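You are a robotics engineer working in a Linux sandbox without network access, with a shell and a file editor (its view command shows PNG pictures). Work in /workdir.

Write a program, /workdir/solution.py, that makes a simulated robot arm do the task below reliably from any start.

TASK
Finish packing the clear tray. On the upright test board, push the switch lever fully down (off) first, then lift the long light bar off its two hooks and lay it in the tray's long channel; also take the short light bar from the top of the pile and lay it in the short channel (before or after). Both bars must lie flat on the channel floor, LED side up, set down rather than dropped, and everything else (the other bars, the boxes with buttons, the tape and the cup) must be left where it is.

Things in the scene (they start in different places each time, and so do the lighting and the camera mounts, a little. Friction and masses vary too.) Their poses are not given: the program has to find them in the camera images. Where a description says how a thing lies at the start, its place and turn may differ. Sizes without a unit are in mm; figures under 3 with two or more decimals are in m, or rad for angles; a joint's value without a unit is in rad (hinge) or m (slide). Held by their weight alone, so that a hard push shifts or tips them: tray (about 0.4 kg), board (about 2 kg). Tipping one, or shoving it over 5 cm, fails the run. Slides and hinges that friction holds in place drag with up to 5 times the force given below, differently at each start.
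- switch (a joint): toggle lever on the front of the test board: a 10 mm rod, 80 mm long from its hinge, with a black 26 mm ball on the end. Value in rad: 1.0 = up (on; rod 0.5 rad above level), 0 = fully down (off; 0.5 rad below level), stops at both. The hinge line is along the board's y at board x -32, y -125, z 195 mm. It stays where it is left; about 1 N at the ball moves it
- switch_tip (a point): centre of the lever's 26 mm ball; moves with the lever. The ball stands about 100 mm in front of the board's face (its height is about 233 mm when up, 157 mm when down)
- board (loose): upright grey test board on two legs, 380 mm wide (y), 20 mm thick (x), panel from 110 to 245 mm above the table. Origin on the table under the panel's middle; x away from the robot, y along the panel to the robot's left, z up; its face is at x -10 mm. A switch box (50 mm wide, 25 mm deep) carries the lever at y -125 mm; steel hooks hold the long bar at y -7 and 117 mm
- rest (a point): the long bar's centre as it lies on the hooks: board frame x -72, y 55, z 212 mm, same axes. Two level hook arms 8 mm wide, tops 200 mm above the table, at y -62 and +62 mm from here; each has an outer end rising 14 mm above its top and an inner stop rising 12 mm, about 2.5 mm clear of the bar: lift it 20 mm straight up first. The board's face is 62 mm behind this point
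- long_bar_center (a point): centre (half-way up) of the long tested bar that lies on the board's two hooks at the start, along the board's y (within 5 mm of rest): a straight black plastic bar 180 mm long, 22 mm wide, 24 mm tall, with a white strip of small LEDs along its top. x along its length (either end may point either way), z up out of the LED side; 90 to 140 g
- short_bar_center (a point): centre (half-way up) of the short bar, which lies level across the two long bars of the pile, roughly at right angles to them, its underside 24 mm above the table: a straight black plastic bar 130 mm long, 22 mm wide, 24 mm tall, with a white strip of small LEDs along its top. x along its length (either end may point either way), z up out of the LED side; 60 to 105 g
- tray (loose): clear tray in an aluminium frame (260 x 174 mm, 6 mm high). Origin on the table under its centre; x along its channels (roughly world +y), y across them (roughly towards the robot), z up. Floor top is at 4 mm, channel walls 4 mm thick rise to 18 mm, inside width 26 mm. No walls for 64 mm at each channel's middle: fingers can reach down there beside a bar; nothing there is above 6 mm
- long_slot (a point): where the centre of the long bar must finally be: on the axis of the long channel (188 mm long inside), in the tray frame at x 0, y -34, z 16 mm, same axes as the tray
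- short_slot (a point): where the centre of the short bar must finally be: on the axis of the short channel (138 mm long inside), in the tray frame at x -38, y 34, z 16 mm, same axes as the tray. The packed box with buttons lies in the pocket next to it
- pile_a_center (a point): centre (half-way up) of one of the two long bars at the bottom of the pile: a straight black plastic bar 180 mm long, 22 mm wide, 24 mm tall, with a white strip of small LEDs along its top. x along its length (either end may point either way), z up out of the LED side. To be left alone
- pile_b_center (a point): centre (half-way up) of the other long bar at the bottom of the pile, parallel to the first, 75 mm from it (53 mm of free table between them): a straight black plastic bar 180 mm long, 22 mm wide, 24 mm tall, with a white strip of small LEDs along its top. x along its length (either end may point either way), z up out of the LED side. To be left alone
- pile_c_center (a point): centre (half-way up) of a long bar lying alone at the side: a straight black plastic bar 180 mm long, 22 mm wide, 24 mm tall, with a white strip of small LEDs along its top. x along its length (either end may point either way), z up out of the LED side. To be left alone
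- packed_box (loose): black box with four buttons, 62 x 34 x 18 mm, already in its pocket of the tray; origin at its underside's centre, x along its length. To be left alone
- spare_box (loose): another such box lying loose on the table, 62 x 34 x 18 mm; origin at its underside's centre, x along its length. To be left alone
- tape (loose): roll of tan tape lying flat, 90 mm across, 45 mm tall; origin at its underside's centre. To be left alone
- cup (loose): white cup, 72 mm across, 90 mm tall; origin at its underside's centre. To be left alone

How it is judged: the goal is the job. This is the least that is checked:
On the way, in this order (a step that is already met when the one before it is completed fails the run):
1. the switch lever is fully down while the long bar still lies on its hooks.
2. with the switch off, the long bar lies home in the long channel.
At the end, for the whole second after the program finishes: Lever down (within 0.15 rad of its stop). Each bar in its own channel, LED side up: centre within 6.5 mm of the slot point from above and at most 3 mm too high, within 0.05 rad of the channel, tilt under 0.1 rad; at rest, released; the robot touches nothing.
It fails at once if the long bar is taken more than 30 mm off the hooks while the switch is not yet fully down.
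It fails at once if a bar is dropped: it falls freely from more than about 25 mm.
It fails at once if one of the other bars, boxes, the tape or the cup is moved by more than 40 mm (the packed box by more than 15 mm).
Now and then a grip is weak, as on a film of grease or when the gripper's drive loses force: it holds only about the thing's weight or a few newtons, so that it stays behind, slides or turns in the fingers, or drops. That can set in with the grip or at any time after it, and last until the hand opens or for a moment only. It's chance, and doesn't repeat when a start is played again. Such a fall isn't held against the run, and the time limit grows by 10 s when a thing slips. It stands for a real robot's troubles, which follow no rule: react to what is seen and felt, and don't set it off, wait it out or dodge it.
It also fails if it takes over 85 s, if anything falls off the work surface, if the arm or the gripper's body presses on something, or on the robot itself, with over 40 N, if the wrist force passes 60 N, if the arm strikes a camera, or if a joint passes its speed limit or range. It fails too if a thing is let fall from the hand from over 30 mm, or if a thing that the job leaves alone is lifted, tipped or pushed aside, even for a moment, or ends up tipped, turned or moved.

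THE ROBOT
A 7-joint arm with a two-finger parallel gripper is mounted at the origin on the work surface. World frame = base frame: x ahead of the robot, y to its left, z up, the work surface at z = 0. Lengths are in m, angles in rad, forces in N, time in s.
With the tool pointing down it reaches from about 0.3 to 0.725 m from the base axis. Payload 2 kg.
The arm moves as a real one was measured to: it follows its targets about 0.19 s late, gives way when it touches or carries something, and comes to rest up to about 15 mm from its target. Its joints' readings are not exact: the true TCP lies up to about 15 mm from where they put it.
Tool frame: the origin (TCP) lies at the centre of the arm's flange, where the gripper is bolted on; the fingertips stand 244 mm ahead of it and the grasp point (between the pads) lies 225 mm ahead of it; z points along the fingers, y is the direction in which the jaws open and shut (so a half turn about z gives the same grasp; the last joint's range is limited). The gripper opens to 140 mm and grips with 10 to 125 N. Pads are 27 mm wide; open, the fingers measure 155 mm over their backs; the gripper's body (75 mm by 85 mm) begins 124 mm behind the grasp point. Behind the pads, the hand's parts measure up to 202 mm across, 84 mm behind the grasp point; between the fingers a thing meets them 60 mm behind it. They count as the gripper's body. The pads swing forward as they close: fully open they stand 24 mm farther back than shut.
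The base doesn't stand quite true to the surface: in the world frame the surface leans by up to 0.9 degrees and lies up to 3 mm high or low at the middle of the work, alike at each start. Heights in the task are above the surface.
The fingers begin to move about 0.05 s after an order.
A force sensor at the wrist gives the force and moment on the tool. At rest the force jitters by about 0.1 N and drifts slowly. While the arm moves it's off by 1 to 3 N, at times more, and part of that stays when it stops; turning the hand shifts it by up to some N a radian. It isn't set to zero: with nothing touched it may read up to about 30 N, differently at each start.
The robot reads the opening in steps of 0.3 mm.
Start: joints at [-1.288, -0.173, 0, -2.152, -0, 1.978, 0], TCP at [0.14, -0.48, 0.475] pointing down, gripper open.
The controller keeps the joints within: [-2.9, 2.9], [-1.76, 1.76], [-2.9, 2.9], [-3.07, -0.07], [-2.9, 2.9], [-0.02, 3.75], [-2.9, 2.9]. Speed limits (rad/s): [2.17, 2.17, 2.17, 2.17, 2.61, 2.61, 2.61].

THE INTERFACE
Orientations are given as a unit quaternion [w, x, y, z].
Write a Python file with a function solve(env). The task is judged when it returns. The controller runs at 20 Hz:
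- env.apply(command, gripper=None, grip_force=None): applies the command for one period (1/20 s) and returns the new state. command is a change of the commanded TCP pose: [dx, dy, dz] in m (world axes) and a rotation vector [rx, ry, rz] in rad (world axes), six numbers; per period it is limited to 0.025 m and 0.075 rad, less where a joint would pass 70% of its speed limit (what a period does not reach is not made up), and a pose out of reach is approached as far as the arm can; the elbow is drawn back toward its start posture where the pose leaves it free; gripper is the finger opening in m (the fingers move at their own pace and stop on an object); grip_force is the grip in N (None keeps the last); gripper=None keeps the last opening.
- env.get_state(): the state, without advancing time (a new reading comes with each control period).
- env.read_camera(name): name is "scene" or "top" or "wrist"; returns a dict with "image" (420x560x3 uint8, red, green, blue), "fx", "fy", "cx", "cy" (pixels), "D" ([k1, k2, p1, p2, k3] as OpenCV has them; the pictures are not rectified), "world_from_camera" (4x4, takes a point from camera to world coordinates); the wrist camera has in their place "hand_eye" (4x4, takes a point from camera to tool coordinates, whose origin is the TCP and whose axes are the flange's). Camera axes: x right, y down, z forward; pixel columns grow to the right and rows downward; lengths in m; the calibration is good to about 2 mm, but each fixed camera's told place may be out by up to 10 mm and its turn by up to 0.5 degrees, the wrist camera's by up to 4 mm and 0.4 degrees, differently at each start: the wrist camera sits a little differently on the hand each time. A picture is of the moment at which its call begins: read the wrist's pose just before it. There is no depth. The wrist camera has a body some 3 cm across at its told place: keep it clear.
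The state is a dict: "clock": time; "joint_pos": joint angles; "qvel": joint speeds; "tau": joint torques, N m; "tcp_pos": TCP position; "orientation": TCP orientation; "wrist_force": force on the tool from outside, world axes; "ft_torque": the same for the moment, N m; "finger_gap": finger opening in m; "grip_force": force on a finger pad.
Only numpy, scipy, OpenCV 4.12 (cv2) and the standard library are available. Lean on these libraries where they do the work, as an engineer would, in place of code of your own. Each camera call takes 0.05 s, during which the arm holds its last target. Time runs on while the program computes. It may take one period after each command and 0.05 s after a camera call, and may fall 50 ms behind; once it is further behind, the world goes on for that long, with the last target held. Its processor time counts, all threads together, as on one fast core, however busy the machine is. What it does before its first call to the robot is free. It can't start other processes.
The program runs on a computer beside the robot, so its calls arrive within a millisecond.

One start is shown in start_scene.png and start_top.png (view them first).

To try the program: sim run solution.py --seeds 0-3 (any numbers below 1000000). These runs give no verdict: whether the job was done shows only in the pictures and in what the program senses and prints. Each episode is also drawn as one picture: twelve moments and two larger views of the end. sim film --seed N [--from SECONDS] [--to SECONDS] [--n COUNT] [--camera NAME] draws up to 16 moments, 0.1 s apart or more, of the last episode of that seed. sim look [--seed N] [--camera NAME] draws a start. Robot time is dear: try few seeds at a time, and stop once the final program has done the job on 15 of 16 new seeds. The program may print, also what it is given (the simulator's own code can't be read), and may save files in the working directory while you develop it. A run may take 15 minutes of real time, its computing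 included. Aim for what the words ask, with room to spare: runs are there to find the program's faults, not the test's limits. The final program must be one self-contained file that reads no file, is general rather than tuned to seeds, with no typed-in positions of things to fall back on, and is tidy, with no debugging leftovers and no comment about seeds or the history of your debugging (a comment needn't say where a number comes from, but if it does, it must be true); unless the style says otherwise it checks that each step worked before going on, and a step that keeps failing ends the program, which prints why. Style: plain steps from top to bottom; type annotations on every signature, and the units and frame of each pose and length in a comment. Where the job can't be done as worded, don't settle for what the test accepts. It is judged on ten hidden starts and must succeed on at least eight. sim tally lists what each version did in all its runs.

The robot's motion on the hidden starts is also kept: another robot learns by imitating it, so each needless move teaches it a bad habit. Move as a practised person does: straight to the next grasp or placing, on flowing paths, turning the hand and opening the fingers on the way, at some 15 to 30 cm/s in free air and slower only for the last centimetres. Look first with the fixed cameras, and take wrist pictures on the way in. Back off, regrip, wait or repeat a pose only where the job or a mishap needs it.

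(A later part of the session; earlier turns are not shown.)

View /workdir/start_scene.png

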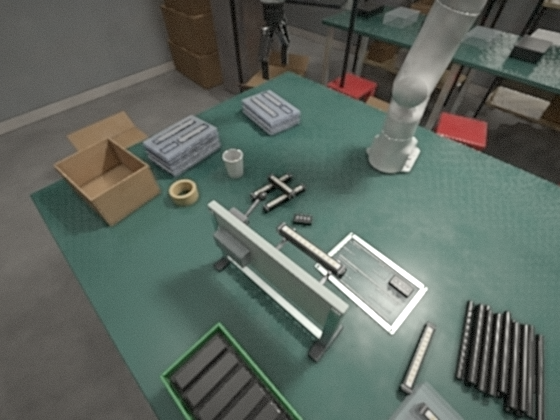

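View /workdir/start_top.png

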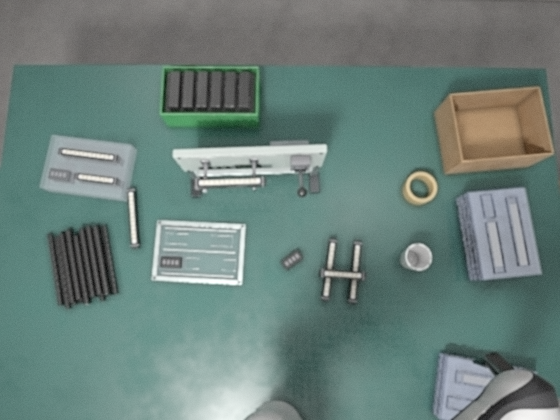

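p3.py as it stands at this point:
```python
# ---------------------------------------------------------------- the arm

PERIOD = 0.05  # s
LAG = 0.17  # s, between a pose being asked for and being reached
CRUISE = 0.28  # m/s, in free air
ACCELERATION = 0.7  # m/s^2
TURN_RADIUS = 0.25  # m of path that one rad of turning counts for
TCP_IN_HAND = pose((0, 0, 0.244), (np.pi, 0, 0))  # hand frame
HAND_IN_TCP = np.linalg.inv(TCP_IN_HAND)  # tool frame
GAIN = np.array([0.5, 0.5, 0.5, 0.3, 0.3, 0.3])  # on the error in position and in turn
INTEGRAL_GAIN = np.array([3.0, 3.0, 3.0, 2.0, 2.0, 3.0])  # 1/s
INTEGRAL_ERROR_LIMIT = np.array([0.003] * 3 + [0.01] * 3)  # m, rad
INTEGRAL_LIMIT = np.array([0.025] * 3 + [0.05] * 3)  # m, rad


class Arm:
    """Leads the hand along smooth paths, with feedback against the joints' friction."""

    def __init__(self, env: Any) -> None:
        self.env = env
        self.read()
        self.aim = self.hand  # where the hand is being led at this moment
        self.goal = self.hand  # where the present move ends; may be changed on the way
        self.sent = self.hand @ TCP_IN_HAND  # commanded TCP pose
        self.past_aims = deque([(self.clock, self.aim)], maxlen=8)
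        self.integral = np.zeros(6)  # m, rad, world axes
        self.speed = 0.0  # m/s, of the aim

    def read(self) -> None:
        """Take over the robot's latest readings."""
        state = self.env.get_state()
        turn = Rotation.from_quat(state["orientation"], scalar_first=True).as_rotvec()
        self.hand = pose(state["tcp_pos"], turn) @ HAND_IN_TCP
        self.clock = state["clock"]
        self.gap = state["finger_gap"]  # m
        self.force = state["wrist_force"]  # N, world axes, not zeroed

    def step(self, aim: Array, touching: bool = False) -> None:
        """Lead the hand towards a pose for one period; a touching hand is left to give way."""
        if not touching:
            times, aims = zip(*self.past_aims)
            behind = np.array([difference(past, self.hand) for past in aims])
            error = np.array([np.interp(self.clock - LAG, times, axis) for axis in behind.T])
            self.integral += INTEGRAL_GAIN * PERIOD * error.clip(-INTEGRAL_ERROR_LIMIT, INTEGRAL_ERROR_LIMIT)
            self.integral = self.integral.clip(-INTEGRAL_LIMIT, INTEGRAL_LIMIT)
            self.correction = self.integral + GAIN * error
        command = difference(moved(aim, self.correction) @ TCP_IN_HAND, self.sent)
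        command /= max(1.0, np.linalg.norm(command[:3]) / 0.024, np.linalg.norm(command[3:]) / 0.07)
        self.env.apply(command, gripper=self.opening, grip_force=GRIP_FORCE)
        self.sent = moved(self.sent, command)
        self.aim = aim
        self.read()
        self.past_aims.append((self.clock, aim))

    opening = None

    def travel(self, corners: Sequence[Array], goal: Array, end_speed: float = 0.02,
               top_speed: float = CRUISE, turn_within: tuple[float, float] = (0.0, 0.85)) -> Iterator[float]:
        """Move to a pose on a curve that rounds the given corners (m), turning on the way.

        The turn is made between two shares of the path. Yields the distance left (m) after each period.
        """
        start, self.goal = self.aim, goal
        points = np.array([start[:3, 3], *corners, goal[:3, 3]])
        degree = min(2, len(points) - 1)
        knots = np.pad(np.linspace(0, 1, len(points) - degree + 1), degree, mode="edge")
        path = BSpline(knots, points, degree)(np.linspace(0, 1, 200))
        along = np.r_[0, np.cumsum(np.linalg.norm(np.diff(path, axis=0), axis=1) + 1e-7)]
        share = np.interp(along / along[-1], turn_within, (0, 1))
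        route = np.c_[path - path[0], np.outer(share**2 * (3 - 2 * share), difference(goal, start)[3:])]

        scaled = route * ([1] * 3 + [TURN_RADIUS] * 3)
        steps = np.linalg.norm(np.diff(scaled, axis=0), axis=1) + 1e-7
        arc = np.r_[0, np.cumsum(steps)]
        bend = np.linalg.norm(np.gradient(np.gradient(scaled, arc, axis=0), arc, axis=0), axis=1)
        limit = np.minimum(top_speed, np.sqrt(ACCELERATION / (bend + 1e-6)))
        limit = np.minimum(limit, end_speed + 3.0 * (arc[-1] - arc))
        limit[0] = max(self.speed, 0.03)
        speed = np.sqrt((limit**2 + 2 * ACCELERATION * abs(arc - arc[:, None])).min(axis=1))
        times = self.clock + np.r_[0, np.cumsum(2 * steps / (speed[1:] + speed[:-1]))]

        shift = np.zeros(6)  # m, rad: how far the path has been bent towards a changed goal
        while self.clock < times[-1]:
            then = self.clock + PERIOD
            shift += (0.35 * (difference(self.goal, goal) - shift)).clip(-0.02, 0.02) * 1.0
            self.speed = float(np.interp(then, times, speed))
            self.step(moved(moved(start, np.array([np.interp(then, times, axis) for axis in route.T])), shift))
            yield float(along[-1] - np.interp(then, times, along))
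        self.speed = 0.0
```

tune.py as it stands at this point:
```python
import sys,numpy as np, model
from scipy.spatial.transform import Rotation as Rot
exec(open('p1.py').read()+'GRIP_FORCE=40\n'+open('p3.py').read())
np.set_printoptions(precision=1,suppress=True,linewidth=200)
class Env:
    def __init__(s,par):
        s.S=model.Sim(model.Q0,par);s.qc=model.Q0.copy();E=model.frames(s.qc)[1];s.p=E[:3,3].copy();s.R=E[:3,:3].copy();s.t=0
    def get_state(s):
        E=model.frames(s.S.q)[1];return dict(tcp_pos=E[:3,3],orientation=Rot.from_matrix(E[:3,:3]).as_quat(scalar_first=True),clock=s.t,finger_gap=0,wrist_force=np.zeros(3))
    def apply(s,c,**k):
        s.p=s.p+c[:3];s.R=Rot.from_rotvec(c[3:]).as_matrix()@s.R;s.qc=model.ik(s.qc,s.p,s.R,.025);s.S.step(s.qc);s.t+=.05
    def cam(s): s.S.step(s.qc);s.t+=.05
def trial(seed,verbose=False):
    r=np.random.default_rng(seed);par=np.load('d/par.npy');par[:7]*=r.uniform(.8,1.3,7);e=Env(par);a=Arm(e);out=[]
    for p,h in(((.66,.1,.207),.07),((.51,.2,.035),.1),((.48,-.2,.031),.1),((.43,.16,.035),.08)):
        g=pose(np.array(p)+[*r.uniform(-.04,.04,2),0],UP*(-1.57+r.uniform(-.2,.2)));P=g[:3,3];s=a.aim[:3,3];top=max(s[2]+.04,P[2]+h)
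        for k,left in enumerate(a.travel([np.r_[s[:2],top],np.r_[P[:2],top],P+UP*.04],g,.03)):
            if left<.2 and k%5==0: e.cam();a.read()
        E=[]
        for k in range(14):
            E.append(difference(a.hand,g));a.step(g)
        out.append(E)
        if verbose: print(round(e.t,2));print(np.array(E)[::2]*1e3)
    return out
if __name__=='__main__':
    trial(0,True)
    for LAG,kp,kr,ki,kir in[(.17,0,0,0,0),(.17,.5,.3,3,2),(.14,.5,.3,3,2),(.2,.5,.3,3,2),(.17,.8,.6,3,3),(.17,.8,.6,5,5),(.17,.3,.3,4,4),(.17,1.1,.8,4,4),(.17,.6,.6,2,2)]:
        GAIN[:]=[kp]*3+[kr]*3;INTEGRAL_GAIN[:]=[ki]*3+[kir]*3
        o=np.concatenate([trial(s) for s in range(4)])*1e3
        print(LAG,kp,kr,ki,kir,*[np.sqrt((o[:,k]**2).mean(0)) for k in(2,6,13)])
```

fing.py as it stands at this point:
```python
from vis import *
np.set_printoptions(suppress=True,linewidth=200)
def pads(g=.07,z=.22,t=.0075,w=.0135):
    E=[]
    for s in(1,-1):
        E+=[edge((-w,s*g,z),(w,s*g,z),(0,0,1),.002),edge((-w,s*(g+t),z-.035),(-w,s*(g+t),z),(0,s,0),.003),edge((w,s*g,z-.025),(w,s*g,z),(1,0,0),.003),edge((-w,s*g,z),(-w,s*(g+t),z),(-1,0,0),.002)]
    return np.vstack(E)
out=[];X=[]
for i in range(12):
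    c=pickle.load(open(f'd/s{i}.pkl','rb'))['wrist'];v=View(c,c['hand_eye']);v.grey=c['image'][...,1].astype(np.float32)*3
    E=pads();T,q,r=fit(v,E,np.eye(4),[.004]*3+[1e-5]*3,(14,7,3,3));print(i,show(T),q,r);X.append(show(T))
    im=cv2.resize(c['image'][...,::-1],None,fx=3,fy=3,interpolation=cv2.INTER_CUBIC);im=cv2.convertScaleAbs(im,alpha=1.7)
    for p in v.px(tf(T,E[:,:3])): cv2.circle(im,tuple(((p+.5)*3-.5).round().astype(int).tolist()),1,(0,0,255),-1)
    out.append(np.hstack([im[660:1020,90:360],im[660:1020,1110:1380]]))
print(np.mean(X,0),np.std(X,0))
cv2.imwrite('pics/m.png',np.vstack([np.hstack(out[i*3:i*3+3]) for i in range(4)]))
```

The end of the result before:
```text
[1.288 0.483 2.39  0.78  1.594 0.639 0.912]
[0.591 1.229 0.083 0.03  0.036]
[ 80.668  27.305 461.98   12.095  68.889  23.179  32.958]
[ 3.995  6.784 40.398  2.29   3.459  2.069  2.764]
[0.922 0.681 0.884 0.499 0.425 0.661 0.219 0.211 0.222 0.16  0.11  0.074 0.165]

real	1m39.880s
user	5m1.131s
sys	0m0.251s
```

```bash
cd /workdir; python3 - <<'E'
s=open('p3.py').read()
s=s.replace("            self.correction = self.integral + GAIN * error\n","""            J = jacobian(self.joints)
            inverse = np.linalg.pinv(J)
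            motion = inverse @ (difference(aim, self.aim) + INT_FF*INTEGRAL_GAIN * PERIOD * error.clip(-INTEGRAL_ERROR_LIMIT, INTEGRAL_ERROR_LIMIT)) - ELBOW_RATE * self.joints[2] * (np.eye(7) - inverse @ J)[2]
            self.slack = (self.slack + SLACK_GAIN * motion).clip(-PLAY, PLAY)
            self.correction = self.integral + GAIN * error + J @ self.slack
""").replace("        self.clock = state","        self.joints = state['joint_pos']\n        self.clock = state").replace("    opening = None","    opening = None\n    slack=np.zeros(7)")
open('p3.py','w').write(s)
s=open('tune.py').read()
s=s[:s.index("if __name__")].replace("clock=s.t","joint_pos=s.S.q,clock=s.t").replace(".025)",".036)")
s+='''
def jacobian(q):
    J,E=model.jac(q);J[:3]+=np.cross(J[3:].T,E[:3,2]*.244).T;return J
P0=np.array([.01,.008,.006,.009,.02,.02,.02]);ELBOW_RATE=.036
def job(a):
    global LAG,PLAY,SLACK_GAIN,INT_FF
    LAG,kp,ki,kir,pl,SLACK_GAIN,INT_FF=a;PLAY=P0*pl
    GAIN[:]=kp;INTEGRAL_GAIN[:]=[ki]*3+[kir]*3
    o=np.concatenate([trial(s) for s in range(5)])*1e3
    return ' '.join(map(str,(a,*[np.sqrt((o[:,k]**2).mean(0)) for k in(2,6,13)])))
if __name__=='__main__':
    from multiprocessing import Pool
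    print(*Pool(4).map(job,eval(sys.argv[1])),sep='\\n')
'''
open('tune.py','w').write(s)
E
OMP_NUM_THREADS=1 python3 tune.py "[(.17,0,0,0,0,0,0),(.17,0,0,0,1,8,0),(.17,0,3,3,0,0,0),(.17,.3,3,3,0,0,0),(.17,0,2,2,1,8,0),(.17,0,2,2,1,8,1),(.17,0.2,2,2,1,8,1),(.17,0.2,3,3,1,4,1),(.17,0.2,1,1,1,8,1),(.17,0.2,1,1,1,16,1),(.2,0.2,2,2,1,8,1),(.15,0.2,2,2,1,8,1),(.17,0.2,2,2,.7,8,1),(.17,0.4,2,2,1,8,1),(.17,0.2,2,2,1,4,1),(.17,0.2,2,2,1,4,0)]"
```

```text
(0.17, 0, 0, 0, 0, 0, 0) [ 3.5  2.6  3.9  9.4 19.7  8.9] [ 3.3  2.6  1.3  9.2 20.3  7.2] [ 3.   2.7  1.1  9.  19.1  7.3]
(0.17, 0, 0, 0, 1, 8, 0) [ 3.5  2.5  3.2  3.  12.4  6.2] [ 3.1  2.7  3.6  2.9 11.9  5.7] [2.4 2.7 2.9 2.9 8.6 5.1]
(0.17, 0, 3, 3, 0, 0, 0) [ 5.4  2.1  2.2 10.6 17.   7.5] [ 4.3  1.4  4.   6.6 14.   6.4] [2.5 1.1 2.4 2.9 6.3 6.7]
(0.17, 0.3, 3, 3, 0, 0, 0) [ 3.3  1.2  1.8  6.3 12.9  4.3] [2.3 1.1 2.2 3.1 9.5 5.4] [1.2 0.6 1.5 2.6 3.3 8.6]
(0.17, 0, 2, 2, 1, 8, 0) [ 4.7  3.4  3.9  7.9 10.2  6.2] [3.9 2.3 4.9 6.8 7.7 5.6] [2.4 1.  2.8 3.3 6.2 4.3]
(0.17, 0, 2, 2, 1, 8, 1) [ 5.1  3.5  4.3  8.2 11.   6.1] [2.8 2.1 3.2 7.2 4.6 5.4] [ 3.2  1.4  2.1  4.2 10.1  3.7]
(0.17, 0.2, 2, 2, 1, 8, 1) [3.8 2.4 3.2 6.7 9.  5.1] [2.2 1.3 2.  5.8 4.8 4.6] [3.2 0.9 2.7 3.1 9.5 2.6]
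(0.17, 0.2, 3, 3, 1, 4, 1) [4.  2.  3.7 9.1 8.9 4.5] [3.  1.1 2.5 7.2 4.  3.2] [ 4.   1.2  2.7  3.3 10.2  1.8]
(0.17, 0.2, 1, 1, 1, 8, 1) [3.7 2.5 2.9 4.2 9.1 4.4] [2.  1.9 2.9 3.6 4.7 4.8] [2.7 1.2 2.9 2.9 9.7 4.1]
(0.17, 0.2, 1, 1, 1, 16, 1) [3.7 2.4 3.  4.  9.4 4.6] [1.5 1.8 1.8 3.9 3.9 4.9] [ 2.8  1.3  3.2  2.8 10.   4.1]
(0.2, 0.2, 2, 2, 1, 8, 1) [2.7 3.3 1.8 6.3 8.7 3.2] [1.7 1.8 0.7 5.5 4.8 4.9] [3.1 0.4 2.8 2.9 8.4 3.6]
(0.15, 0.2, 2, 2, 1, 8, 1) [4.6 2.9 4.1 6.9 9.1 5.2] [3.  2.4 2.7 5.9 4.5 4.5] [ 3.5  1.7  2.7  3.3 10.8  3.1]
(0.17, 0.2, 2, 2, 0.7, 8, 1) [ 4.1  1.2  2.6  6.3 10.5  5.5] [2.2 0.9 1.9 5.5 5.5 7.4] [2.4 1.  1.5 2.8 7.6 5.1]
(0.17, 0.4, 2, 2, 1, 8, 1) [2.9 1.6 2.3 5.3 7.6 4.6] [2.2 1.  1.  4.8 5.1 4.2] [2.7 0.7 2.5 2.3 7.9 2.5]
(0.17, 0.2, 2, 2, 1, 4, 1) [3.8 2.5 3.3 6.7 8.8 4.8] [2.3 1.5 3.3 5.2 3.8 4.5] [ 4.3  1.1  3.   3.6 12.5  2.8]
(0.17, 0.2, 2, 2, 1, 4, 0) [3.5 2.5 2.9 6.6 8.  4.9] [2.7 1.8 3.9 5.3 5.7 4.6] [1.6 0.6 2.6 1.9 2.9 3.4]
```

```bash
cd /workdir; OMP_NUM_THREADS=1 python3 tune.py "[(l,kp,ki,ki,pl,4,0) for pl in (0,.8) for l in (.19,.21,.24) for kp,ki in((.3,3),(.45,3),(.6,3),(.45,4.5))]"
```

```text
(0.19, 0.3, 3, 3, 0, 4, 0) [ 2.5  1.3  1.1  7.1 13.2  3.9] [1.6 1.3 1.5 3.6 9.9 3.4] [0.9 0.9 1.4 3.1 3.6 5.5]
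(0.19, 0.45, 3, 3, 0, 4, 0) [ 2.   1.1  1.4  5.7 11.7  3.1] [1.2 1.4 0.8 2.8 8.2 3.8] [0.6 0.8 1.1 3.1 3.1 6.4]
(0.19, 0.6, 3, 3, 0, 4, 0) [ 1.6  1.2  1.9  4.5 10.4  3.1] [1.  1.4 0.5 2.2 6.6 4.5] [0.5 0.8 0.9 2.9 2.7 7.4]
(0.19, 0.45, 4.5, 4.5, 0, 4, 0) [1.1 1.1 1.7 4.7 9.7 3.9] [0.7 1.5 1.3 2.3 5.3 3.4] [1.2 0.9 1.2 4.  2.5 6.6]
(0.21, 0.3, 3, 3, 0, 4, 0) [ 2.   2.1  1.9  8.6 13.5  4.2] [ 1.4  2.   1.   4.2 10.2  2.9] [0.8 1.2 1.1 2.2 3.9 3.9]
(0.21, 0.45, 3, 3, 0, 4, 0) [ 1.7  1.8  2.1  7.2 11.7  3.3] [1.  2.  0.8 3.1 8.4 2.8] [0.6 1.1 1.  2.6 3.  4.9]
(0.21, 0.6, 3, 3, 0, 4, 0) [ 1.4  2.   2.5  5.6 10.3  3.2] [0.9 1.8 0.8 2.4 6.9 3.3] [0.5 1.2 0.7 3.1 2.5 6.4]
(0.21, 0.45, 4.5, 4.5, 0, 4, 0) [ 0.9  1.3  2.   6.3 10.2  4. ] [0.5 1.7 1.1 2.4 6.2 2.4] [0.7 0.9 1.3 3.9 2.4 4.9]
(0.24, 0.3, 3, 3, 0, 4, 0) [ 1.4  4.2  4.7 10.6 13.8  4.4] [ 1.2  3.5  1.7  6.5 10.7  2.9] [0.8 2.2 1.  2.2 4.  3.2]
(0.24, 0.45, 3, 3, 0, 4, 0) [ 1.2  3.7  4.4  8.5 11.6  3.7] [0.9 3.  1.7 4.7 8.9 2.3] [0.5 1.9 1.1 2.4 2.9 3.9]
(0.24, 0.6, 3, 3, 0, 4, 0) [ 1.1  3.7  4.2  6.7 10.   4. ] [0.9 2.5 1.8 3.3 7.5 2.2] [0.4 2.1 1.  2.7 2.4 5.7]
(0.24, 0.45, 4.5, 4.5, 0, 4, 0) [ 1.   3.1  4.3  8.3 10.2  4.5] [0.7 2.3 1.6 4.4 6.8 2.5] [0.6 1.2 1.3 4.6 2.8 3.5]
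(0.19, 0.3, 3, 3, 0.8, 4, 0) [2.5 1.4 1.3 7.7 7.6 3.4] [1.6 0.8 1.9 5.6 4.6 5.6] [1.3 0.5 1.5 1.5 3.4 3.9]
(0.19, 0.45, 3, 3, 0.8, 4, 0) [1.9 1.5 1.1 6.  6.8 3.3] [1.3 0.9 1.3 4.4 3.8 5. ] [0.9 0.4 1.3 1.2 2.8 3.7]
(0.19, 0.6, 3, 3, 0.8, 4, 0) [1.5 1.9 1.2 4.6 6.5 3.6] [1.1 1.2 1.1 3.5 3.1 4.1] [0.8 0.7 1.  1.1 2.3 3.8]
(0.19, 0.45, 4.5, 4.5, 0.8, 4, 0) [1.8 1.2 1.5 6.2 5.3 3.9] [1.2 0.7 1.2 4.2 2.5 4.4] [1.1 0.7 1.2 1.5 3.1 2.5]
(0.21, 0.3, 3, 3, 0.8, 4, 0) [1.8 2.8 1.4 8.1 7.5 1.7] [1.  1.9 0.9 5.6 4.7 3. ] [1.  0.7 1.4 1.5 3.  5.7]
(0.21, 0.45, 3, 3, 0.8, 4, 0) [1.4 2.9 1.4 6.4 6.7 1.7] [0.8 1.8 0.8 4.2 4.  2.5] [0.9 0.6 1.2 1.2 2.5 5.6]
(0.21, 0.6, 3, 3, 0.8, 4, 0) [1.1 3.3 1.6 5.1 6.3 2.4] [0.6 1.6 0.9 3.2 3.4 2.1] [0.8 1.2 0.9 1.1 2.1 5.9]
(0.21, 0.45, 4.5, 4.5, 0.8, 4, 0) [1.2 2.5 2.1 6.6 5.  2.3] [0.6 1.1 1.2 3.9 2.5 2.5] [0.9 0.5 1.3 1.3 3.  4.8]
(0.24, 0.3, 3, 3, 0.8, 4, 0) [1.2 4.6 3.5 8.7 7.7 3.9] [0.8 3.3 1.4 6.3 5.2 3. ] [1.2 1.3 1.7 1.9 2.9 4.3]
(0.24, 0.45, 3, 3, 0.8, 4, 0) [1.1 4.7 3.2 7.6 6.7 2.6] [0.7 2.9 1.4 5.  4.6 2.5] [1.  1.5 1.7 1.5 2.6 3.8]
(0.24, 0.6, 3, 3, 0.8, 4, 0) [0.9 5.1 3.1 6.2 6.  1.9] [0.8 2.3 1.5 3.8 4.3 2.6] [0.8 2.1 1.5 1.4 2.3 4.1]
(0.24, 0.45, 4.5, 4.5, 0.8, 4, 0) [1.2 5.3 4.  8.5 4.8 2.6] [0.4 3.1 1.9 4.9 3.  3.6] [0.8 1.2 1.7 1.7 3.2 4.5]
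```

```bash
cd /workdir; cat > p2.py <<'E'
# ---------------------------------------------------------------- vision

GREEN, BLUE = 1, 2  # colour channels; the yellow LEDs only stand out from their strip in blue
CELL = 0.003  # m, of the plan views that are searched
Patch = tuple[float, float, float, float, float]  # centre x, y, size x, y (m, thing's frame), weight
Layer = tuple[float, list[Patch]]  # height (m, thing's frame) and the patches there


class View:
    """A picture and the pose of the camera that took it."""

    def __init__(self, shot: dict[str, Any], camera: Array) -> None:
        self.shot = shot
        self.camera = camera
        self.from_world = np.linalg.inv(camera)
        self.channels = cv2.split(shot["image"].astype(np.float32))

    def pixels(self, points: Vector) -> Array:
        """Where world points (m) appear in the picture, whose lens distortion is radial."""
        shot, local = self.shot, place(self.from_world, points)
        rays = local[..., :2] / np.maximum(local[..., 2:], 1e-3)
        stretch = 1 + shot["D"][0] * np.minimum((rays**2).sum(-1, keepdims=True), 2.0)
        return rays * stretch * (shot["fx"], shot["fy"]) + (shot["cx"], shot["cy"])

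    def contains(self, pixels: Array, margin: float) -> Array:
        """Which pixels lie at least a margin (pixels) inside the picture."""
        size = np.array(self.channels[0].shape[::-1])
        return ((pixels > margin) & (pixels < size - margin)).all(-1)

    def sample(self, pixels: Array, channel: int) -> Array:
        """Brightness on a grid of pixels; the picture's mean outside it."""
        image = self.channels[channel]
        return cv2.remap(image, pixels.astype(np.float32), None, cv2.INTER_CUBIC, borderValue=cv2.mean(image)[0])


def stripe(x: float, y: float, size_x: float, size_y: float, weight: float = 1.0) -> list[Patch]:
    """Patches that respond to a thin rectangle (m) brighter than its surroundings."""
    rim = min(size_x, size_y)
    share = size_x * size_y / ((size_x + rim) * (size_y + rim))
    return [(x, y, size_x, size_y, weight / (1 - share)),
            (x, y, size_x + rim, size_y + rim, -weight * share / (1 - share))]


def stencil(patches: list[Patch], yaw: float, cells: int) -> Array:
    """Correlation kernel, 2 * cells + 1 wide, of patches turned by yaw (rad)."""
    x, y = np.meshgrid(*[np.arange(-cells, cells + 1, dtype=np.float32) * CELL] * 2)
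    u, v = x * np.cos(yaw) + y * np.sin(yaw), y * np.cos(yaw) - x * np.sin(yaw)
    kernel = sum(weight * np.clip((size_x / 2 - abs(u - mid_x)) / CELL + 0.5, 0, 1)
                 * np.clip((size_y / 2 - abs(v - mid_y)) / CELL + 0.5, 0, 1)
                 for mid_x, mid_y, size_x, size_y, weight in patches)
    return (kernel / kernel.clip(0).sum()).astype(np.float32)


def search(view: View, layers: list[Layer], around: Array, reach: float, turns: Vector) -> tuple[Array, float]:
    """Best match and its contrast among level poses within reach (m) and turns (rad) of a pose."""
    span, plans = int(reach / CELL), []
    for height, patches in layers:
        cells = int(max(np.hypot(abs(x) + sx / 2, abs(y) + sy / 2) for x, y, sx, sy, _ in patches) / CELL) + 1
        x, y = np.meshgrid(*[np.arange(-span - cells, span + cells + 1) * CELL] * 2)
        ground = np.dstack([x, y, np.full_like(x, height)]) + around[:3, 3]
        plans.append((view.sample(view.pixels(ground), BLUE), patches, cells))
    matches = []
    for yaw in heading(around) + np.asarray(turns):
        scores = sum(cv2.matchTemplate(plan, stencil(patches, yaw, cells), cv2.TM_CCORR)
                     for plan, patches, cells in plans)
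        _, score, _, cell = cv2.minMaxLoc(scores)
        matches.append((score, yaw, cell))
    score, yaw, cell = max(matches)
    return pose(around[:3, 3] + np.r_[np.subtract(cell, span) * CELL, 0], yaw * UP), score


def edge(start: Vector, end: Vector, bright_side: Vector, spacing: float) -> Array:
    """Outline samples along a straight edge (m): rows of point, direction, way to the brighter side."""
    length = np.linalg.norm(np.subtract(end, start))
    count = max(1, round(length / spacing))
    points = np.linspace(start, end, 2 * count + 1)[1::2]
    return np.c_[points, np.tile(np.r_[np.subtract(end, start) / length, bright_side], (count, 1))]


def rectangle(centre: Vector, size_x: float, size_y: float, spacing: float, bright: bool = True) -> Array:
    """Outline of a level rectangle (m) that is brighter, or darker, than its surroundings."""
    corners = np.array([(1, 1, 0), (-1, 1, 0), (-1, -1, 0), (1, -1, 0)]) * (size_x / 2, size_y / 2, 0)
    sides = zip(corners, np.roll(corners, -1, axis=0))
    return np.vstack([edge(a + centre, b + centre, np.sign(a + b) * (-1 if bright else 1),
                           min(spacing, np.linalg.norm(a - b) / 2)) for a, b in sides])


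def fit(view: View, outline: Array, guess: Array, spread: Vector, radii: Sequence[int],
        channel: int = BLUE) -> tuple[Array, float]:
    """Pose at which an outline lies on the picture's edges, and the share of it that does.

    spread: the guess's uncertainty along (m) and about (rad) its own axes.
    radii: how far (pixels) edges are sought in each round.
    """
    points, along, across = np.split(outline, 3, axis=1)
    stiffness = np.asarray(spread) ** -2.0
    change = np.zeros(6)
    for radius in radii:
        frame = guess @ pose(change[:3], change[3:])
        pixels = view.pixels(place(frame, points))
        slopes = np.stack([view.pixels(place(frame, points + 1e-5 * axis)) - pixels for axis in np.eye(3)], 2) / 1e-5
        normals = np.einsum("nij,nj->ni", slopes, along)[:, ::-1] * (1, -1)
        normals /= np.linalg.norm(normals, axis=1, keepdims=True) + 1e-9
        normals *= np.sign(np.einsum("ni,nij,nj->n", normals, slopes, across))[:, None]
        pull = np.einsum("ni,nij->nj", normals, slopes)
        jacobian = np.c_[pull, np.cross(points, pull)]

        offsets = np.arange(-radius - 2, radius + 2.1, 0.5)
        profiles = view.sample(pixels[:, None] + offsets[:, None] * normals[:, None], channel)
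        rise = gaussian_filter1d(profiles, 1.5, axis=1, order=1)
        peak = rise[:, 4:-4].argmax(axis=1) + 4
        before, at, after = (rise[np.arange(len(peak)), peak + k] for k in (-1, 0, 1))
        found = (at > np.maximum(before, after).clip(1.5)) & view.contains(pixels, radius + 3)
        misses = (offsets[peak] + 0.25 * (before - after) / np.minimum(before - 2 * at + after, -1e-6))[found]
        jacobian = jacobian[found]

        update = np.zeros(6)
        for scale in np.geomspace(radius, max(0.5, radius / 5), 6):
            weighted = jacobian.T / (1 + ((misses - jacobian @ update) / scale) ** 2) ** 2
            update = np.linalg.solve(weighted @ jacobian + np.diag(stiffness), weighted @ misses - stiffness * change)
        change += update
    share = np.count_nonzero(abs(misses - jacobian @ update) < 1.0) / len(outline)
    return guess @ pose(change[:3], change[3:]), share


# ---------------------------------------------------------------- the things

@dataclass
class Thing:
    """Something with a known look, and where it was last seen."""

    name: str
    layers: list[Layer]  # to search for
    outline: Array  # the main edges, own frame
    details: Array  # the main and the fine edges, own frame
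    spread: Vector  # m and rad along and about its own axes, of a pose to be refined
    least_share: float  # of the details that must be seen to believe a fit
    pose: Optional[Array] = None
    seen: bool = False  # by the wrist camera

    def match(self, view: View, guess: Array) -> Optional[Array]:
        """The pose near a guess at which the thing shows in a picture, if it does."""
        rough, _ = fit(view, self.outline, guess, self.spread, (12, 6, 4))
        fine, share = fit(view, self.details, rough, self.spread, (3, 2))
        return fine if share >= self.least_share else None

    def track(self, view: View) -> bool:
        """Update the pose from a wrist picture; tell whether the thing was recognised."""
        found = self.match(view, unrolled(self.pose)) if self.seen else None
        if found is None:
            found = self.match(view, search(view, self.layers, self.pose, 0.04, (-0.04, 0, 0.04))[0])
        if found is not None:
            self.pose, self.seen = found, True
        return found is not None


BAR_HEIGHT, BAR_WIDTH = 0.024, 0.022  # m
STRIP_WIDTH, STRIP_INSET, LED_SIZE = 0.0106, 0.014, 0.005  # m


class Bar(Thing):
    """A light bar; origin at its centre, x along it, z out of the LED side."""

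    def __init__(self, name: str, length: float, leds: int, slot: Vector) -> None:
        self.length = length  # m
        self.slot = pose(slot, np.pi * UP)  # tray frame; its x points to the robot's right
        strip, top = length - 2 * STRIP_INSET, BAR_HEIGHT / 2
        outline = rectangle((0, 0, top), strip, STRIP_WIDTH, 0.003)
        lights = [rectangle((x, 0, top), LED_SIZE, LED_SIZE, 0.003, bright=False)
                  for x in np.linspace(-strip / 2, strip / 2, leds + 2)[1:-1]]
        super().__init__(name, [(top, stripe(0, 0, strip, STRIP_WIDTH))], outline, np.vstack([outline, *lights]),
                         (0.01, 0.01, 0.01, 1e-4, 0.05, 0.05), 0.6)


def make_tray() -> Thing:
    """The tray, known by its frame and by the bright tops of its channel walls."""
    frame = [patch for side in (1, -1) for patch in
             stripe(0, side * 0.081, 0.26, 0.012) + stripe(side * 0.124, 0, 0.012, 0.174)]
    outline = np.vstack([rectangle((0, 0, 0.006), 0.26, 0.174, 0.007),
                         rectangle((0, 0, 0.006), 0.236, 0.1506, 0.007, bright=False)])
    walls = [rectangle((x + end * (0.016 + half / 2), y + side * 0.015, 0.018), half - 0.032, 0.002, 0.01)
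             for x, y, half in ((0, -0.034, 0.098), (-0.038, 0.034, 0.073)) for end in (1, -1) for side in (1, -1)]
    return Thing("tray", [(0.006, frame)], outline, np.vstack([outline, *walls]),
                 (0.01, 0.01, 0.01, 0.01, 0.01, 0.03), 0.25)


BALL_RADIUS = 0.013  # m
HOOK_REST = np.array([-0.072, 0.055, 0.212])  # m, board frame


def ball_centre(lever: float) -> Array:
    """Centre of the lever's ball (m, board frame) at a switch value (rad, 1 up, 0 down)."""
    return np.array([-0.032 - 0.08 * np.cos(lever - 0.5), -0.125, 0.195 + 0.08 * np.sin(lever - 0.5)])


def make_board() -> Thing:
    """The board, known by the switch end of its panel's top and by the raised ball."""
    ball = ball_centre(1.0)
    rim = np.array([(np.cos(a), np.sin(a), 0) for a in np.linspace(0, 2 * np.pi, 40, endpoint=False)])
    outline = np.vstack([np.c_[ball + BALL_RADIUS * rim, np.cross(UP, rim), rim],
                         edge((0.01, -0.19, 0.245), (0.01, -0.07, 0.245), (-1, 0, 0), 0.006),
                         edge((-0.01, -0.19, 0.245), (0.01, -0.19, 0.245), (0, 1, 0), 0.003)])
    layers = [(0.245, [(0.002, 0, 0.016, 0.38, 1), (0.018, 0, 0.016, 0.38, -1),
                       (0, -0.182, 0.02, 0.016, 3), (0, -0.198, 0.02, 0.016, -3)]),
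              (ball[2], stripe(ball[0], ball[1], 0.022, 0.022, -1))]
    return Thing("board", layers, outline, outline, (0.01, 0.01, 0.01, 1e-4, 1e-4, 0.03), 0.65)


WORK_CENTRE, WORK_REACH = (0.55, 0.0, 0.0), 0.4  # m, the square of table within the arm's reach


def survey(view: View, board: Thing, tray: Thing, long_bar: Bar, short_bar: Bar) -> None:
    """Find everything roughly in a picture from the top camera."""
    def locate(name: str, layers: list[Layer], around: Array, reach: float, turns: Array, least: float) -> Array:
        found, contrast = search(view, layers, around, reach, turns)
        print(name, contrast)
        if contrast < least:
            raise StepFailed(f"the top camera does not show the {name}")
        return found

    table, across = pose(WORK_CENTRE), pose(turn=np.pi / 2 * UP)
    turns = np.arange(-0.5, 0.5, 0.035)
    strip = long_bar.length - 2 * STRIP_INSET
    hung_bar = (HOOK_REST[2] + BAR_HEIGHT / 2, stripe(*HOOK_REST[:2], STRIP_WIDTH, strip))
    board.pose = locate("board", [*board.layers, hung_bar], table, WORK_REACH, turns, 10)
    tray.pose = locate("tray", tray.layers, table @ across, WORK_REACH, turns, 10)
    pair = stripe(0, 0.0375, strip, STRIP_WIDTH) + stripe(0, -0.0375, strip, STRIP_WIDTH)
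    pile = locate("pile", [(BAR_HEIGHT, pair)], table, WORK_REACH, np.arange(-0.9, 0.9, 0.06), 10)
    on_pile = raised(pile @ across.T, 1.5 * BAR_HEIGHT)
    short_bar.pose = locate(short_bar.name, short_bar.layers, on_pile, 0.06, turns, 10)


E
cat > p3.py <<'E'
# ---------------------------------------------------------------- the arm

PERIOD = 0.05  # s
LAG = 0.19  # s, between a pose being asked for and being reached
CRUISE = 0.28  # m/s, in free air
ACCELERATION = 0.7  # m/s^2
TURN_RADIUS = 0.25  # m of path that one rad of turning counts for
LOOK_INTERVAL = 0.25  # s, between wrist pictures
GRIP_FORCE = 50.0  # N
TCP_IN_HAND = pose((0, 0, 0.244), (np.pi, 0, 0))  # hand frame
HAND_IN_TCP = np.linalg.inv(TCP_IN_HAND)  # tool frame
GAIN, INTEGRAL_GAIN = 0.45, 3.5  # feedback on the hand's pose: 1, 1/s
INTEGRATED_ERROR_LIMIT = np.array([0.003] * 3 + [0.01] * 3)  # m, rad
INTEGRAL_LIMIT = np.array([0.025] * 3 + [0.05] * 3)  # m, rad


def open_pads() -> Array:
    """Outline (m, tool frame) of the fully open finger pads as the wrist camera sees them."""
    x, y, back, z = 0.013, 0.07, 0.0775, 0.22
    return np.vstack([part for s in (1, -1) for part in (
        edge((-x, s * y, z), (x, s * y, z), (0, 0, 1), 0.002),
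        edge((-x, s * y, z), (-x, s * back, z), (-1, 0, 0), 0.002),
        edge((-x, s * back, z - 0.035), (-x, s * back, z), (0, s, 0), 0.003),
        edge((x, s * y, z - 0.025), (x, s * y, z), (1, 0, 0), 0.003))])


class Arm:
    """Leads the hand along smooth paths, with feedback against the joints' friction."""

    def __init__(self, env: Any) -> None:
        self.env = env
        self.read()
        self.aim = self.hand  # where the hand is being led at this moment
        self.goal = self.hand  # where the present move ends; may be changed on the way
        self.speed = 0.0  # m/s, of the aim
        self.opening = self.gap  # m, ordered
        self.sent = self.hand @ TCP_IN_HAND  # commanded TCP pose
        self.past_aims = deque([(self.clock, self.aim)], maxlen=8)
        self.integral = np.zeros(6)  # m and rad, world axes
        self.correction = np.zeros(6)  # m and rad, world axes
        self.looked_at = self.clock

        # The open fingers in the picture tell how far the wrist camera is off its told place.
        shot = env.read_camera("wrist")
        tool, share = fit(View(shot, shot["hand_eye"]), open_pads(), pose(), [0.003] * 3 + [1e-5] * 3,
                          (14, 7, 3, 3), GREEN)
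        self.camera = TCP_IN_HAND @ np.linalg.inv(tool if share > 0.35 else pose()) @ shot["hand_eye"]  # hand frame

    def read(self) -> None:
        """Take over the robot's latest readings."""
        state = self.env.get_state()
        turn = Rotation.from_quat(state["orientation"], scalar_first=True).as_rotvec()
        self.hand = pose(state["tcp_pos"], turn) @ HAND_IN_TCP
        self.clock = state["clock"]  # s
        self.gap = state["finger_gap"]  # m
        self.lift = state["wrist_force"][2]  # N, upward force on the tool, not zeroed

    def look(self) -> View:
        """Take a wrist picture; self.hand stays the hand's pose at that moment."""
        self.read()
        self.looked_at = self.clock
        return View(self.env.read_camera("wrist"), self.hand @ self.camera)

    def look_due(self) -> bool:
        """Whether it is time for another picture on the way."""
        return self.clock - self.looked_at > LOOK_INTERVAL - PERIOD / 2

    def step(self, aim: Array, touching: bool = False) -> None:
        """Lead the hand towards a pose for one period; a touching hand is left to give way."""
        self.read()
        if not touching:
            times, aims = zip(*self.past_aims)
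            behind = np.array([difference(past, self.hand) for past in aims])
            error = np.array([np.interp(self.clock - LAG, times, axis) for axis in behind.T])
            self.integral += INTEGRAL_GAIN * PERIOD * error.clip(-INTEGRATED_ERROR_LIMIT, INTEGRATED_ERROR_LIMIT)
            self.integral = self.integral.clip(-INTEGRAL_LIMIT, INTEGRAL_LIMIT)
            self.correction = self.integral + GAIN * error
        command = difference(moved(aim, self.correction) @ TCP_IN_HAND, self.sent)
        command /= max(1.0, np.linalg.norm(command[:3]) / 0.024, np.linalg.norm(command[3:]) / 0.07)
        self.env.apply(command, gripper=self.opening, grip_force=GRIP_FORCE)
        self.sent, self.aim = moved(self.sent, command), aim
        self.read()
        self.past_aims.append((self.clock, aim))

    def travel(self, corners: Sequence[Array], goal: Array, end_speed: float = 0.03, top_speed: float = CRUISE,
               turn_within: tuple[float, float] = (0.0, 0.8)) -> Iterator[float]:
        """Move to a pose on a curve that rounds the given corners (m), at speeds in m/s.

        The hand turns between two shares of the path. Yields the way left (m) after each period.
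        """
        start, self.goal = self.aim, goal
        points = np.array([start[:3, 3], *corners, goal[:3, 3]])
        degree = min(2, len(points) - 1)
        knots = np.pad(np.linspace(0, 1, len(points) - degree + 1), degree, mode="edge")
        path = BSpline(knots, points, degree)(np.linspace(0, 1, 200))
        along = np.r_[0, np.cumsum(np.linalg.norm(np.diff(path, axis=0), axis=1) + 1e-7)]
        share = np.interp(along / along[-1], turn_within, (0, 1))
        route = np.c_[path - path[0], np.outer(share**2 * (3 - 2 * share), difference(goal, start)[3:])]

        scaled = route * ([1] * 3 + [TURN_RADIUS] * 3)
        steps = np.linalg.norm(np.diff(scaled, axis=0), axis=1) + 1e-7
        arc = np.r_[0, np.cumsum(steps)]
        bend = np.linalg.norm(np.gradient(np.gradient(scaled, arc, axis=0), arc, axis=0), axis=1)
        limit = np.minimum(np.sqrt(ACCELERATION / (bend + 1e-6)), end_speed + 3.0 * (arc[-1] - arc)).clip(max=top_speed)
        limit[0] = max(self.speed, 0.03)
        speed = np.sqrt((limit**2 + 2 * ACCELERATION * abs(arc - arc[:, None])).min(axis=1))
        times = np.r_[0, np.cumsum(2 * steps / (speed[1:] + speed[:-1]))]

        elapsed, shift = 0.0, np.zeros(6)  # shift: m and rad by which the path is bent to a changed goal
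        last = self.env.get_state()["clock"] - PERIOD
        while elapsed < times[-1]:
            now = self.env.get_state()["clock"]
            elapsed, last = elapsed + min(now - last, 2 * PERIOD), now
            shift += (0.35 * (difference(self.goal, goal) - shift)).clip(*np.outer((-1, 1), [0.004] * 3 + [0.02] * 3))
            self.speed = float(np.interp(elapsed, times, speed))
            self.step(moved(moved(start, np.array([np.interp(elapsed, times, axis) for axis in route.T])), shift))
            yield float(along[-1] - np.interp(elapsed, times, along))

    def settle(self, tolerance: Vector, patience: float = 1.5) -> Iterator[None]:
        """Home in on the goal, for patience (s) at most. Yields after each period.

        tolerance: along the hand's x, y and z (m) and about its z (rad).
        """
        deadline = self.clock + patience
        while self.clock < deadline:
            error = difference(self.goal, self.hand)
            if (abs(np.r_[error[:3] @ self.goal[:3, :3], error[5]]) < tolerance).all():
                return
            self.speed = 0.0
            self.step(moved(self.aim, 0.5 * difference(self.goal, self.aim)))
            yield

    def press_down(self, expected: float, overrun: float, unloaded: float, force: float, speed: float) -> bool:
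        """Sink until the wrist bears a force (N) over its unloaded reading; tell whether it did.

        Sinks at speed (m/s), slower near the expected height (m), and at most overrun (m) below that.
        """
        while self.lift - unloaded < force:
            if self.hand[2, 3] < expected - overrun or self.aim[2, 3] < expected - overrun - 0.012:
                return False
            pace = np.clip(4.0 * (self.aim[2, 3] - expected) + 0.012, 0.012, speed)
            self.step(raised(self.aim, -pace * PERIOD), touching=self.hand[2, 3] < expected + 0.003)
        self.speed = 0.0
        return True

    def set_fingers(self, opening: float) -> None:
        """Order an opening (m) and hold still until the fingers have stopped."""
        self.opening, self.speed = opening, 0.0
        gaps = []
        while len(gaps) < 3 or (abs(gaps[-1] - gaps[-2]) > 0.0005 and len(gaps) < 30):
            self.step(self.aim, touching=True)
            gaps.append(self.gap)


E
cat > p4.py <<'E'
# ---------------------------------------------------------------- the job

ATTEMPTS = 4
GRASP_OPENING, RELEASE_OPENING = 0.052, 0.042  # m
GRASP = pose((0, 0, -0.005))  # the hand in a bar's frame: fingertips 7 mm above its underside
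WALL_CLEARANCE = 0.022  # m over its slot, at which a bar's underside is 8 mm above the channel walls
SIDEWAYS = pose(turn=-np.pi / 2 * UP)  # the hand's turn in the board's frame: jaws across the panel


def above(frame: Array, height: float) -> Array:
    """The point straight over a pose at a height (m) in the world."""
    return np.r_[frame[:2, 3], height]


def switch_off(arm: Arm, board: Thing) -> None:
    """Push the lever down along its arc with the shut fingertips until its stop is felt."""
    def on_ball(lever: float) -> Array:
        return board.pose @ pose(ball_centre(lever) + BALL_RADIUS * UP) @ SIDEWAYS

    arm.opening = 0.0
    for _ in range(ATTEMPTS):
        ready = raised(on_ball(1.0), 0.02)
        height = ready[2, 3]
        corners = [above(ready, height + 0.07), above(ready, height + 0.03)]
        for left in arm.travel(corners, ready, end_speed=0.08):
            if 0.02 < left < 0.22 and arm.look_due() and board.track(arm.look()):
                arm.goal = raised(on_ball(1.0), 0.02)
        if not board.seen:
            raise StepFailed("the wrist camera does not show the switch")
        unloaded = arm.lift
        arc = [on_ball(lever)[:3, 3] for lever in (1.0, 0.75, 0.5, 0.3)]
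        for _ in arm.travel(arc, on_ball(0.1), end_speed=0.04, top_speed=0.1):
            if arm.lift - unloaded > 12:
                break
        stop = on_ball(0.0)[2, 3]
        felt = arm.press_down(stop, 0.01, unloaded, 8.0, 0.04)
        print("switch", felt, arm.hand[2, 3] - stop, arm.clock)
        if felt and arm.hand[2, 3] < stop + 0.007:
            return
    raise StepFailed("the lever's lower stop was not felt")


def grasp(arm: Arm, bar: Bar) -> bool:
    """Go to a bar, homing in by the wrist camera, and close the fingers on its middle."""
    goal = unrolled(bar.pose) @ GRASP
    height = max(goal[2, 3], arm.aim[2, 3]) + 0.075
    corners = [above(arm.aim, arm.aim[2, 3] + 0.03), above(arm.aim, height), above(goal, height), above(goal, goal[2, 3] + 0.05)]
    leaving = arm.aim[2, 3]
    for left in arm.travel(corners, goal):
        if arm.hand[2, 3] > leaving + 0.025:
            arm.opening = GRASP_OPENING
        if 0.01 < left < 0.16 and arm.look_due() and bar.track(arm.look()):
            arm.goal = unrolled(bar.pose) @ GRASP
        if left < 0.04 and not bar.seen:
            return False
    for _ in arm.settle((0.003, 0.0012, 0.002, 0.02)):
        pass
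    print("grasp", difference(arm.hand, arm.goal) * 1e3, arm.clock)
    arm.set_fingers(0.0)
    print("gap", arm.gap)
    return abs(arm.gap - BAR_WIDTH) < 0.004


def carry(arm: Arm, bar: Bar, tray: Thing) -> bool:
    held = np.linalg.inv(GRASP)

    def seated() -> Array:
        return unrolled(tray.pose @ bar.slot @ np.linalg.inv(held))

    def watch(left: float) -> bool:
        nonlocal held
        if arm.look_due():
            view = arm.look()
            found = bar.match(view, arm.hand @ held)
            if found is not None:
                held = unrolled(np.linalg.inv(arm.hand) @ found)
            if left < 0.2:
                tray.track(view)
                arm.goal = raised(seated(), WALL_CLEARANCE)
        return arm.gap > BAR_WIDTH - 0.005

    goal = raised(seated(), WALL_CLEARANCE)
    start = arm.aim[2, 3]
    height = max(start + 0.05, goal[2, 3] + 0.05)
    corners = [above(arm.aim, start + 0.015), above(arm.aim, height), above(goal, height), above(goal, goal[2, 3] + 0.03)]
    for left in arm.travel(corners, goal, turn_within=(0.15, 0.8)):
        if not watch(left):
            return False
    t=arm.clock
    for _ in arm.settle((0.002, 0.0008, 0.008, 0.008)):
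        if not watch(0.0):
            return False
    print("hover", difference(arm.hand, arm.goal) * 1e3, arm.clock-t)
    floor = seated()[2, 3]
    felt = arm.press_down(floor, 0.002, arm.lift, 4.0, 0.05)
    print("down", felt, difference(arm.hand, seated()) * 1e3, arm.clock)
    arm.set_fingers(RELEASE_OPENING)
    view = arm.look()
    tray.track(view)
    found = bar.match(view, tray.pose @ bar.slot)
    print("placed", None if found is None else difference(np.linalg.inv(tray.pose@bar.slot)@found, pose()) * 1e3)
    return True


def solve(env: Any) -> None:
    cv2.setNumThreads(1)
    board, tray = make_board(), make_tray()
    long_bar = Bar("long bar", 0.18, 11, (0.0, -0.034, 0.016))
    short_bar = Bar("short bar", 0.13, 7, (-0.038, 0.034, 0.016))
    shot = env.read_camera("top")
    survey(View(shot, shot["world_from_camera"]), board, tray, long_bar, short_bar)
    arm = Arm(env)
    switch_off(arm, board)
    long_bar.pose = board.pose @ pose(HOOK_REST) @ SIDEWAYS
    for bar in (long_bar, short_bar):
        if not (grasp(arm, bar) and carry(arm, bar, tray)):
            print("lost", arm.clock)
            for _ in range(20): arm.step(arm.aim)
            return
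    for _ in arm.travel([], raised(arm.aim, 0.07), end_speed=0.05):
        pass
E
cat > wrap.py <<'E'

import pickle as _pk, time as _time, hashlib as _h, traceback as _tb
np.set_printoptions(precision=1,suppress=True,linewidth=200)
_solve=solve;_fit=fit;_L=dict(st=[],pics=[],fits=[])
def fit(view,outline,guess,spread,radii,channel=BLUE):
    r=_fit(view,outline,guess,spread,radii,channel)
    _L['fits'].append((len(_L['pics'])-1,view.camera,outline,guess,r[0],r[1],tuple(radii)));return r
class _Env:
    def __init__(s,e): s.e=e
    def get_state(s): return s.e.get_state()
    def apply(s,c,**k):
        r=s.e.apply(c,**s.tamper(k));_L['st'].append((c,k,r));return r
    def tamper(s,k): return k
    def read_camera(s,n):
        st=s.e.get_state();r=s.e.read_camera(n);_L['pics'].append((n,st,r));return r
def solve(env):
    try: _solve(_Env(env))
    except Exception: print(_tb.format_exc())
    h=_h.md5(_L['pics'][0][2]['world_from_camera'].tobytes()).hexdigest()[:6]
    print('log',h,'t',env.get_state()['clock']);_pk.dump(_L,open(f'd/run_{h}.pkl','wb'))
E
cat > mk.sh <<'E'
cat p1.py p2.py p3.py p4.py > solution.py; cat solution.py wrap.py > dev.py
E
sh mk.sh; cat > off.py <<'E'
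from solution import *
import pickle,time
np.set_printoptions(precision=3,suppress=True,linewidth=200);cv2.setNumThreads(1)
sh=lambda T:np.r_[T[:3,3],heading(T)]
def things(): return make_board(),make_tray(),Bar("long bar", 0.18, 11, (0.0, -0.034, 0.016)),Bar("short bar", 0.13, 7, (-0.038, 0.034, 0.016))
if __name__=='__main__':
  for i in list(range(11,-1,-1)):
    s=pickle.load(open(f'd/s{i}.pkl','rb'))['top'];T=things();t=time.process_time();survey(View(s,s['world_from_camera']),*T);print(i,*[sh(T[k].pose) for k in(0,1,3)],time.process_time()-t)
  T[2].pose=T[0].pose@pose(HOOK_REST)@SIDEWAYS
  for n,s,c in pickle.load(open('d/ex.pkl','rb'))[1]:
    v=View(c,pose(s['tcp_pos'],Rotation.from_quat(s['orientation'],scalar_first=True).as_rotvec())@c['hand_eye'])
    for th in T:
        t=time.process_time()
        if th.track(v): print(n,th.name,sh(th.pose),round(time.process_time()-t,3))
E
OMP_NUM_THREADS=1 python3 off.py | paste -sd' ' | sed 's/board [0-9]/\n&/g; s/ \(short160\|shortm\|short80\|tray[0-9m]\|switch\|long2\)/\n\1/g'
```

```text

board 219.18423461914062 tray 45.681297302246094 pile 76.79869079589844 short bar 89.65442657470703 11 [ 0.688 -0.018  0.    -0.08 ] [0.475 0.252 0.    1.596] [ 0.436 -0.156  0.036 -1.651] 0.249384092 
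board 205.0362548828125 tray 57.721839904785156 pile 62.95875549316406 short bar 84.67393493652344 10 [0.727 0.075 0.    0.095] [0.46  0.249 0.    1.421] [ 0.481 -0.12   0.036 -1.521] 0.24483547800000005 
board 191.63589477539062 tray 57.52259063720703 pile 70.53663635253906 short bar 81.47699737548828 9 [ 0.742 -0.063  0.     0.06 ] [0.505 0.171 0.    1.386] [ 0.517 -0.147  0.036 -1.366] 0.23778390299999996 
board 211.61520385742188 tray 56.153602600097656 pile 66.79592895507812 short bar 77.39542388916016 8 [0.709 0.015 0.    0.165] [0.442 0.234 0.    1.526] [ 0.448 -0.228  0.036 -1.271] 0.2374954629999999 
board 195.42715454101562 tray 70.33428955078125 pile 67.30470275878906 short bar 89.13996124267578 7 [ 0.694 -0.015  0.    -0.115] [0.466 0.213 0.    1.771] [ 0.481 -0.207  0.036 -1.736] 0.24270274599999997 
board 183.65869140625 tray 59.43109893798828 pile 62.057342529296875 short bar 76.62627410888672 6 [0.709 0.018 0.    0.06 ] [0.436 0.195 0.    1.491] [ 0.451 -0.225  0.036 -1.081] 0.24034115500000008 
board 194.84701538085938 tray 67.9017333984375 pile 72.0482177734375 short bar 87.56641387939453 5 [ 0.727  0.021  0.    -0.01 ] [0.493 0.186 0.    1.561] [ 0.535 -0.237  0.036 -1.786] 0.24562930900000013 
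board 204.95802307128906 tray 56.99617004394531 pile 74.65266418457031 short bar 86.36053466796875 4 [ 0.733  0.057  0.    -0.01 ] [0.52  0.207 0.    1.491] [ 0.517 -0.207  0.036 -1.366] 0.24653820900000012 
board 191.8520965576172 tray 66.41415405273438 pile 70.42645263671875 short bar 88.5648193359375 3 [ 0.736 -0.036  0.     0.025] [0.451 0.174 0.    1.526] [ 0.463 -0.258  0.036 -1.656] 0.24931772200000024 
board 177.90179443359375 tray 65.4676513671875 pile 67.35617065429688 short bar 82.81934356689453 2 [ 0.721 -0.006  0.    -0.185] [0.49  0.198 0.    1.351] [ 0.565 -0.258  0.036 -1.881] 0.24890968199999985 
board 218.51365661621094 tray 53.52113342285156 pile 67.04719543457031 short bar 83.85709381103516 1 [ 0.739  0.036  0.    -0.045] [0.451 0.171 0.    1.596] [ 0.505 -0.177  0.036 -1.651] 0.25321379499999974 
board 208.18214416503906 tray 71.47406768798828 pile 72.10490417480469 short bar 89.30545043945312 0 [0.736 0.081 0.    0.06 ] [0.472 0.156 0.    1.736] [ 0.475 -0.171  0.036 -1.926] 0.25284084400000006
short160 short bar [ 0.474 -0.184  0.038 -1.944] 0.004
shortmoving short bar [ 0.474 -0.183  0.039 -1.944] 0.003
short80 short bar [ 0.474 -0.182  0.037 -1.942] 0.003
traymoving tray [ 0.472  0.145 -0.001  1.747] 0.009
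tray140 tray [0.476 0.147 0.002 1.745] 0.004
tray50 tray [0.475 0.149 0.001 1.749] 0.004
tray50b tray [0.475 0.149 0.001 1.748] 0.004
switch board [0.733 0.072 0.007 0.069] 0.013
switch tray [ 0.476  0.139 -0.003  1.738] 0.004
switch short bar [ 0.478 -0.183  0.045 -1.957] 0.003
long290 tray [ 0.478  0.142 -0.001  1.737] 0.004
long290 long bar [ 0.662  0.127  0.215 -1.514] 0.005
long250 tray [ 0.477  0.142 -0.001  1.738] 0.004
long250 long bar [ 0.661  0.127  0.215 -1.513] 0.003
```

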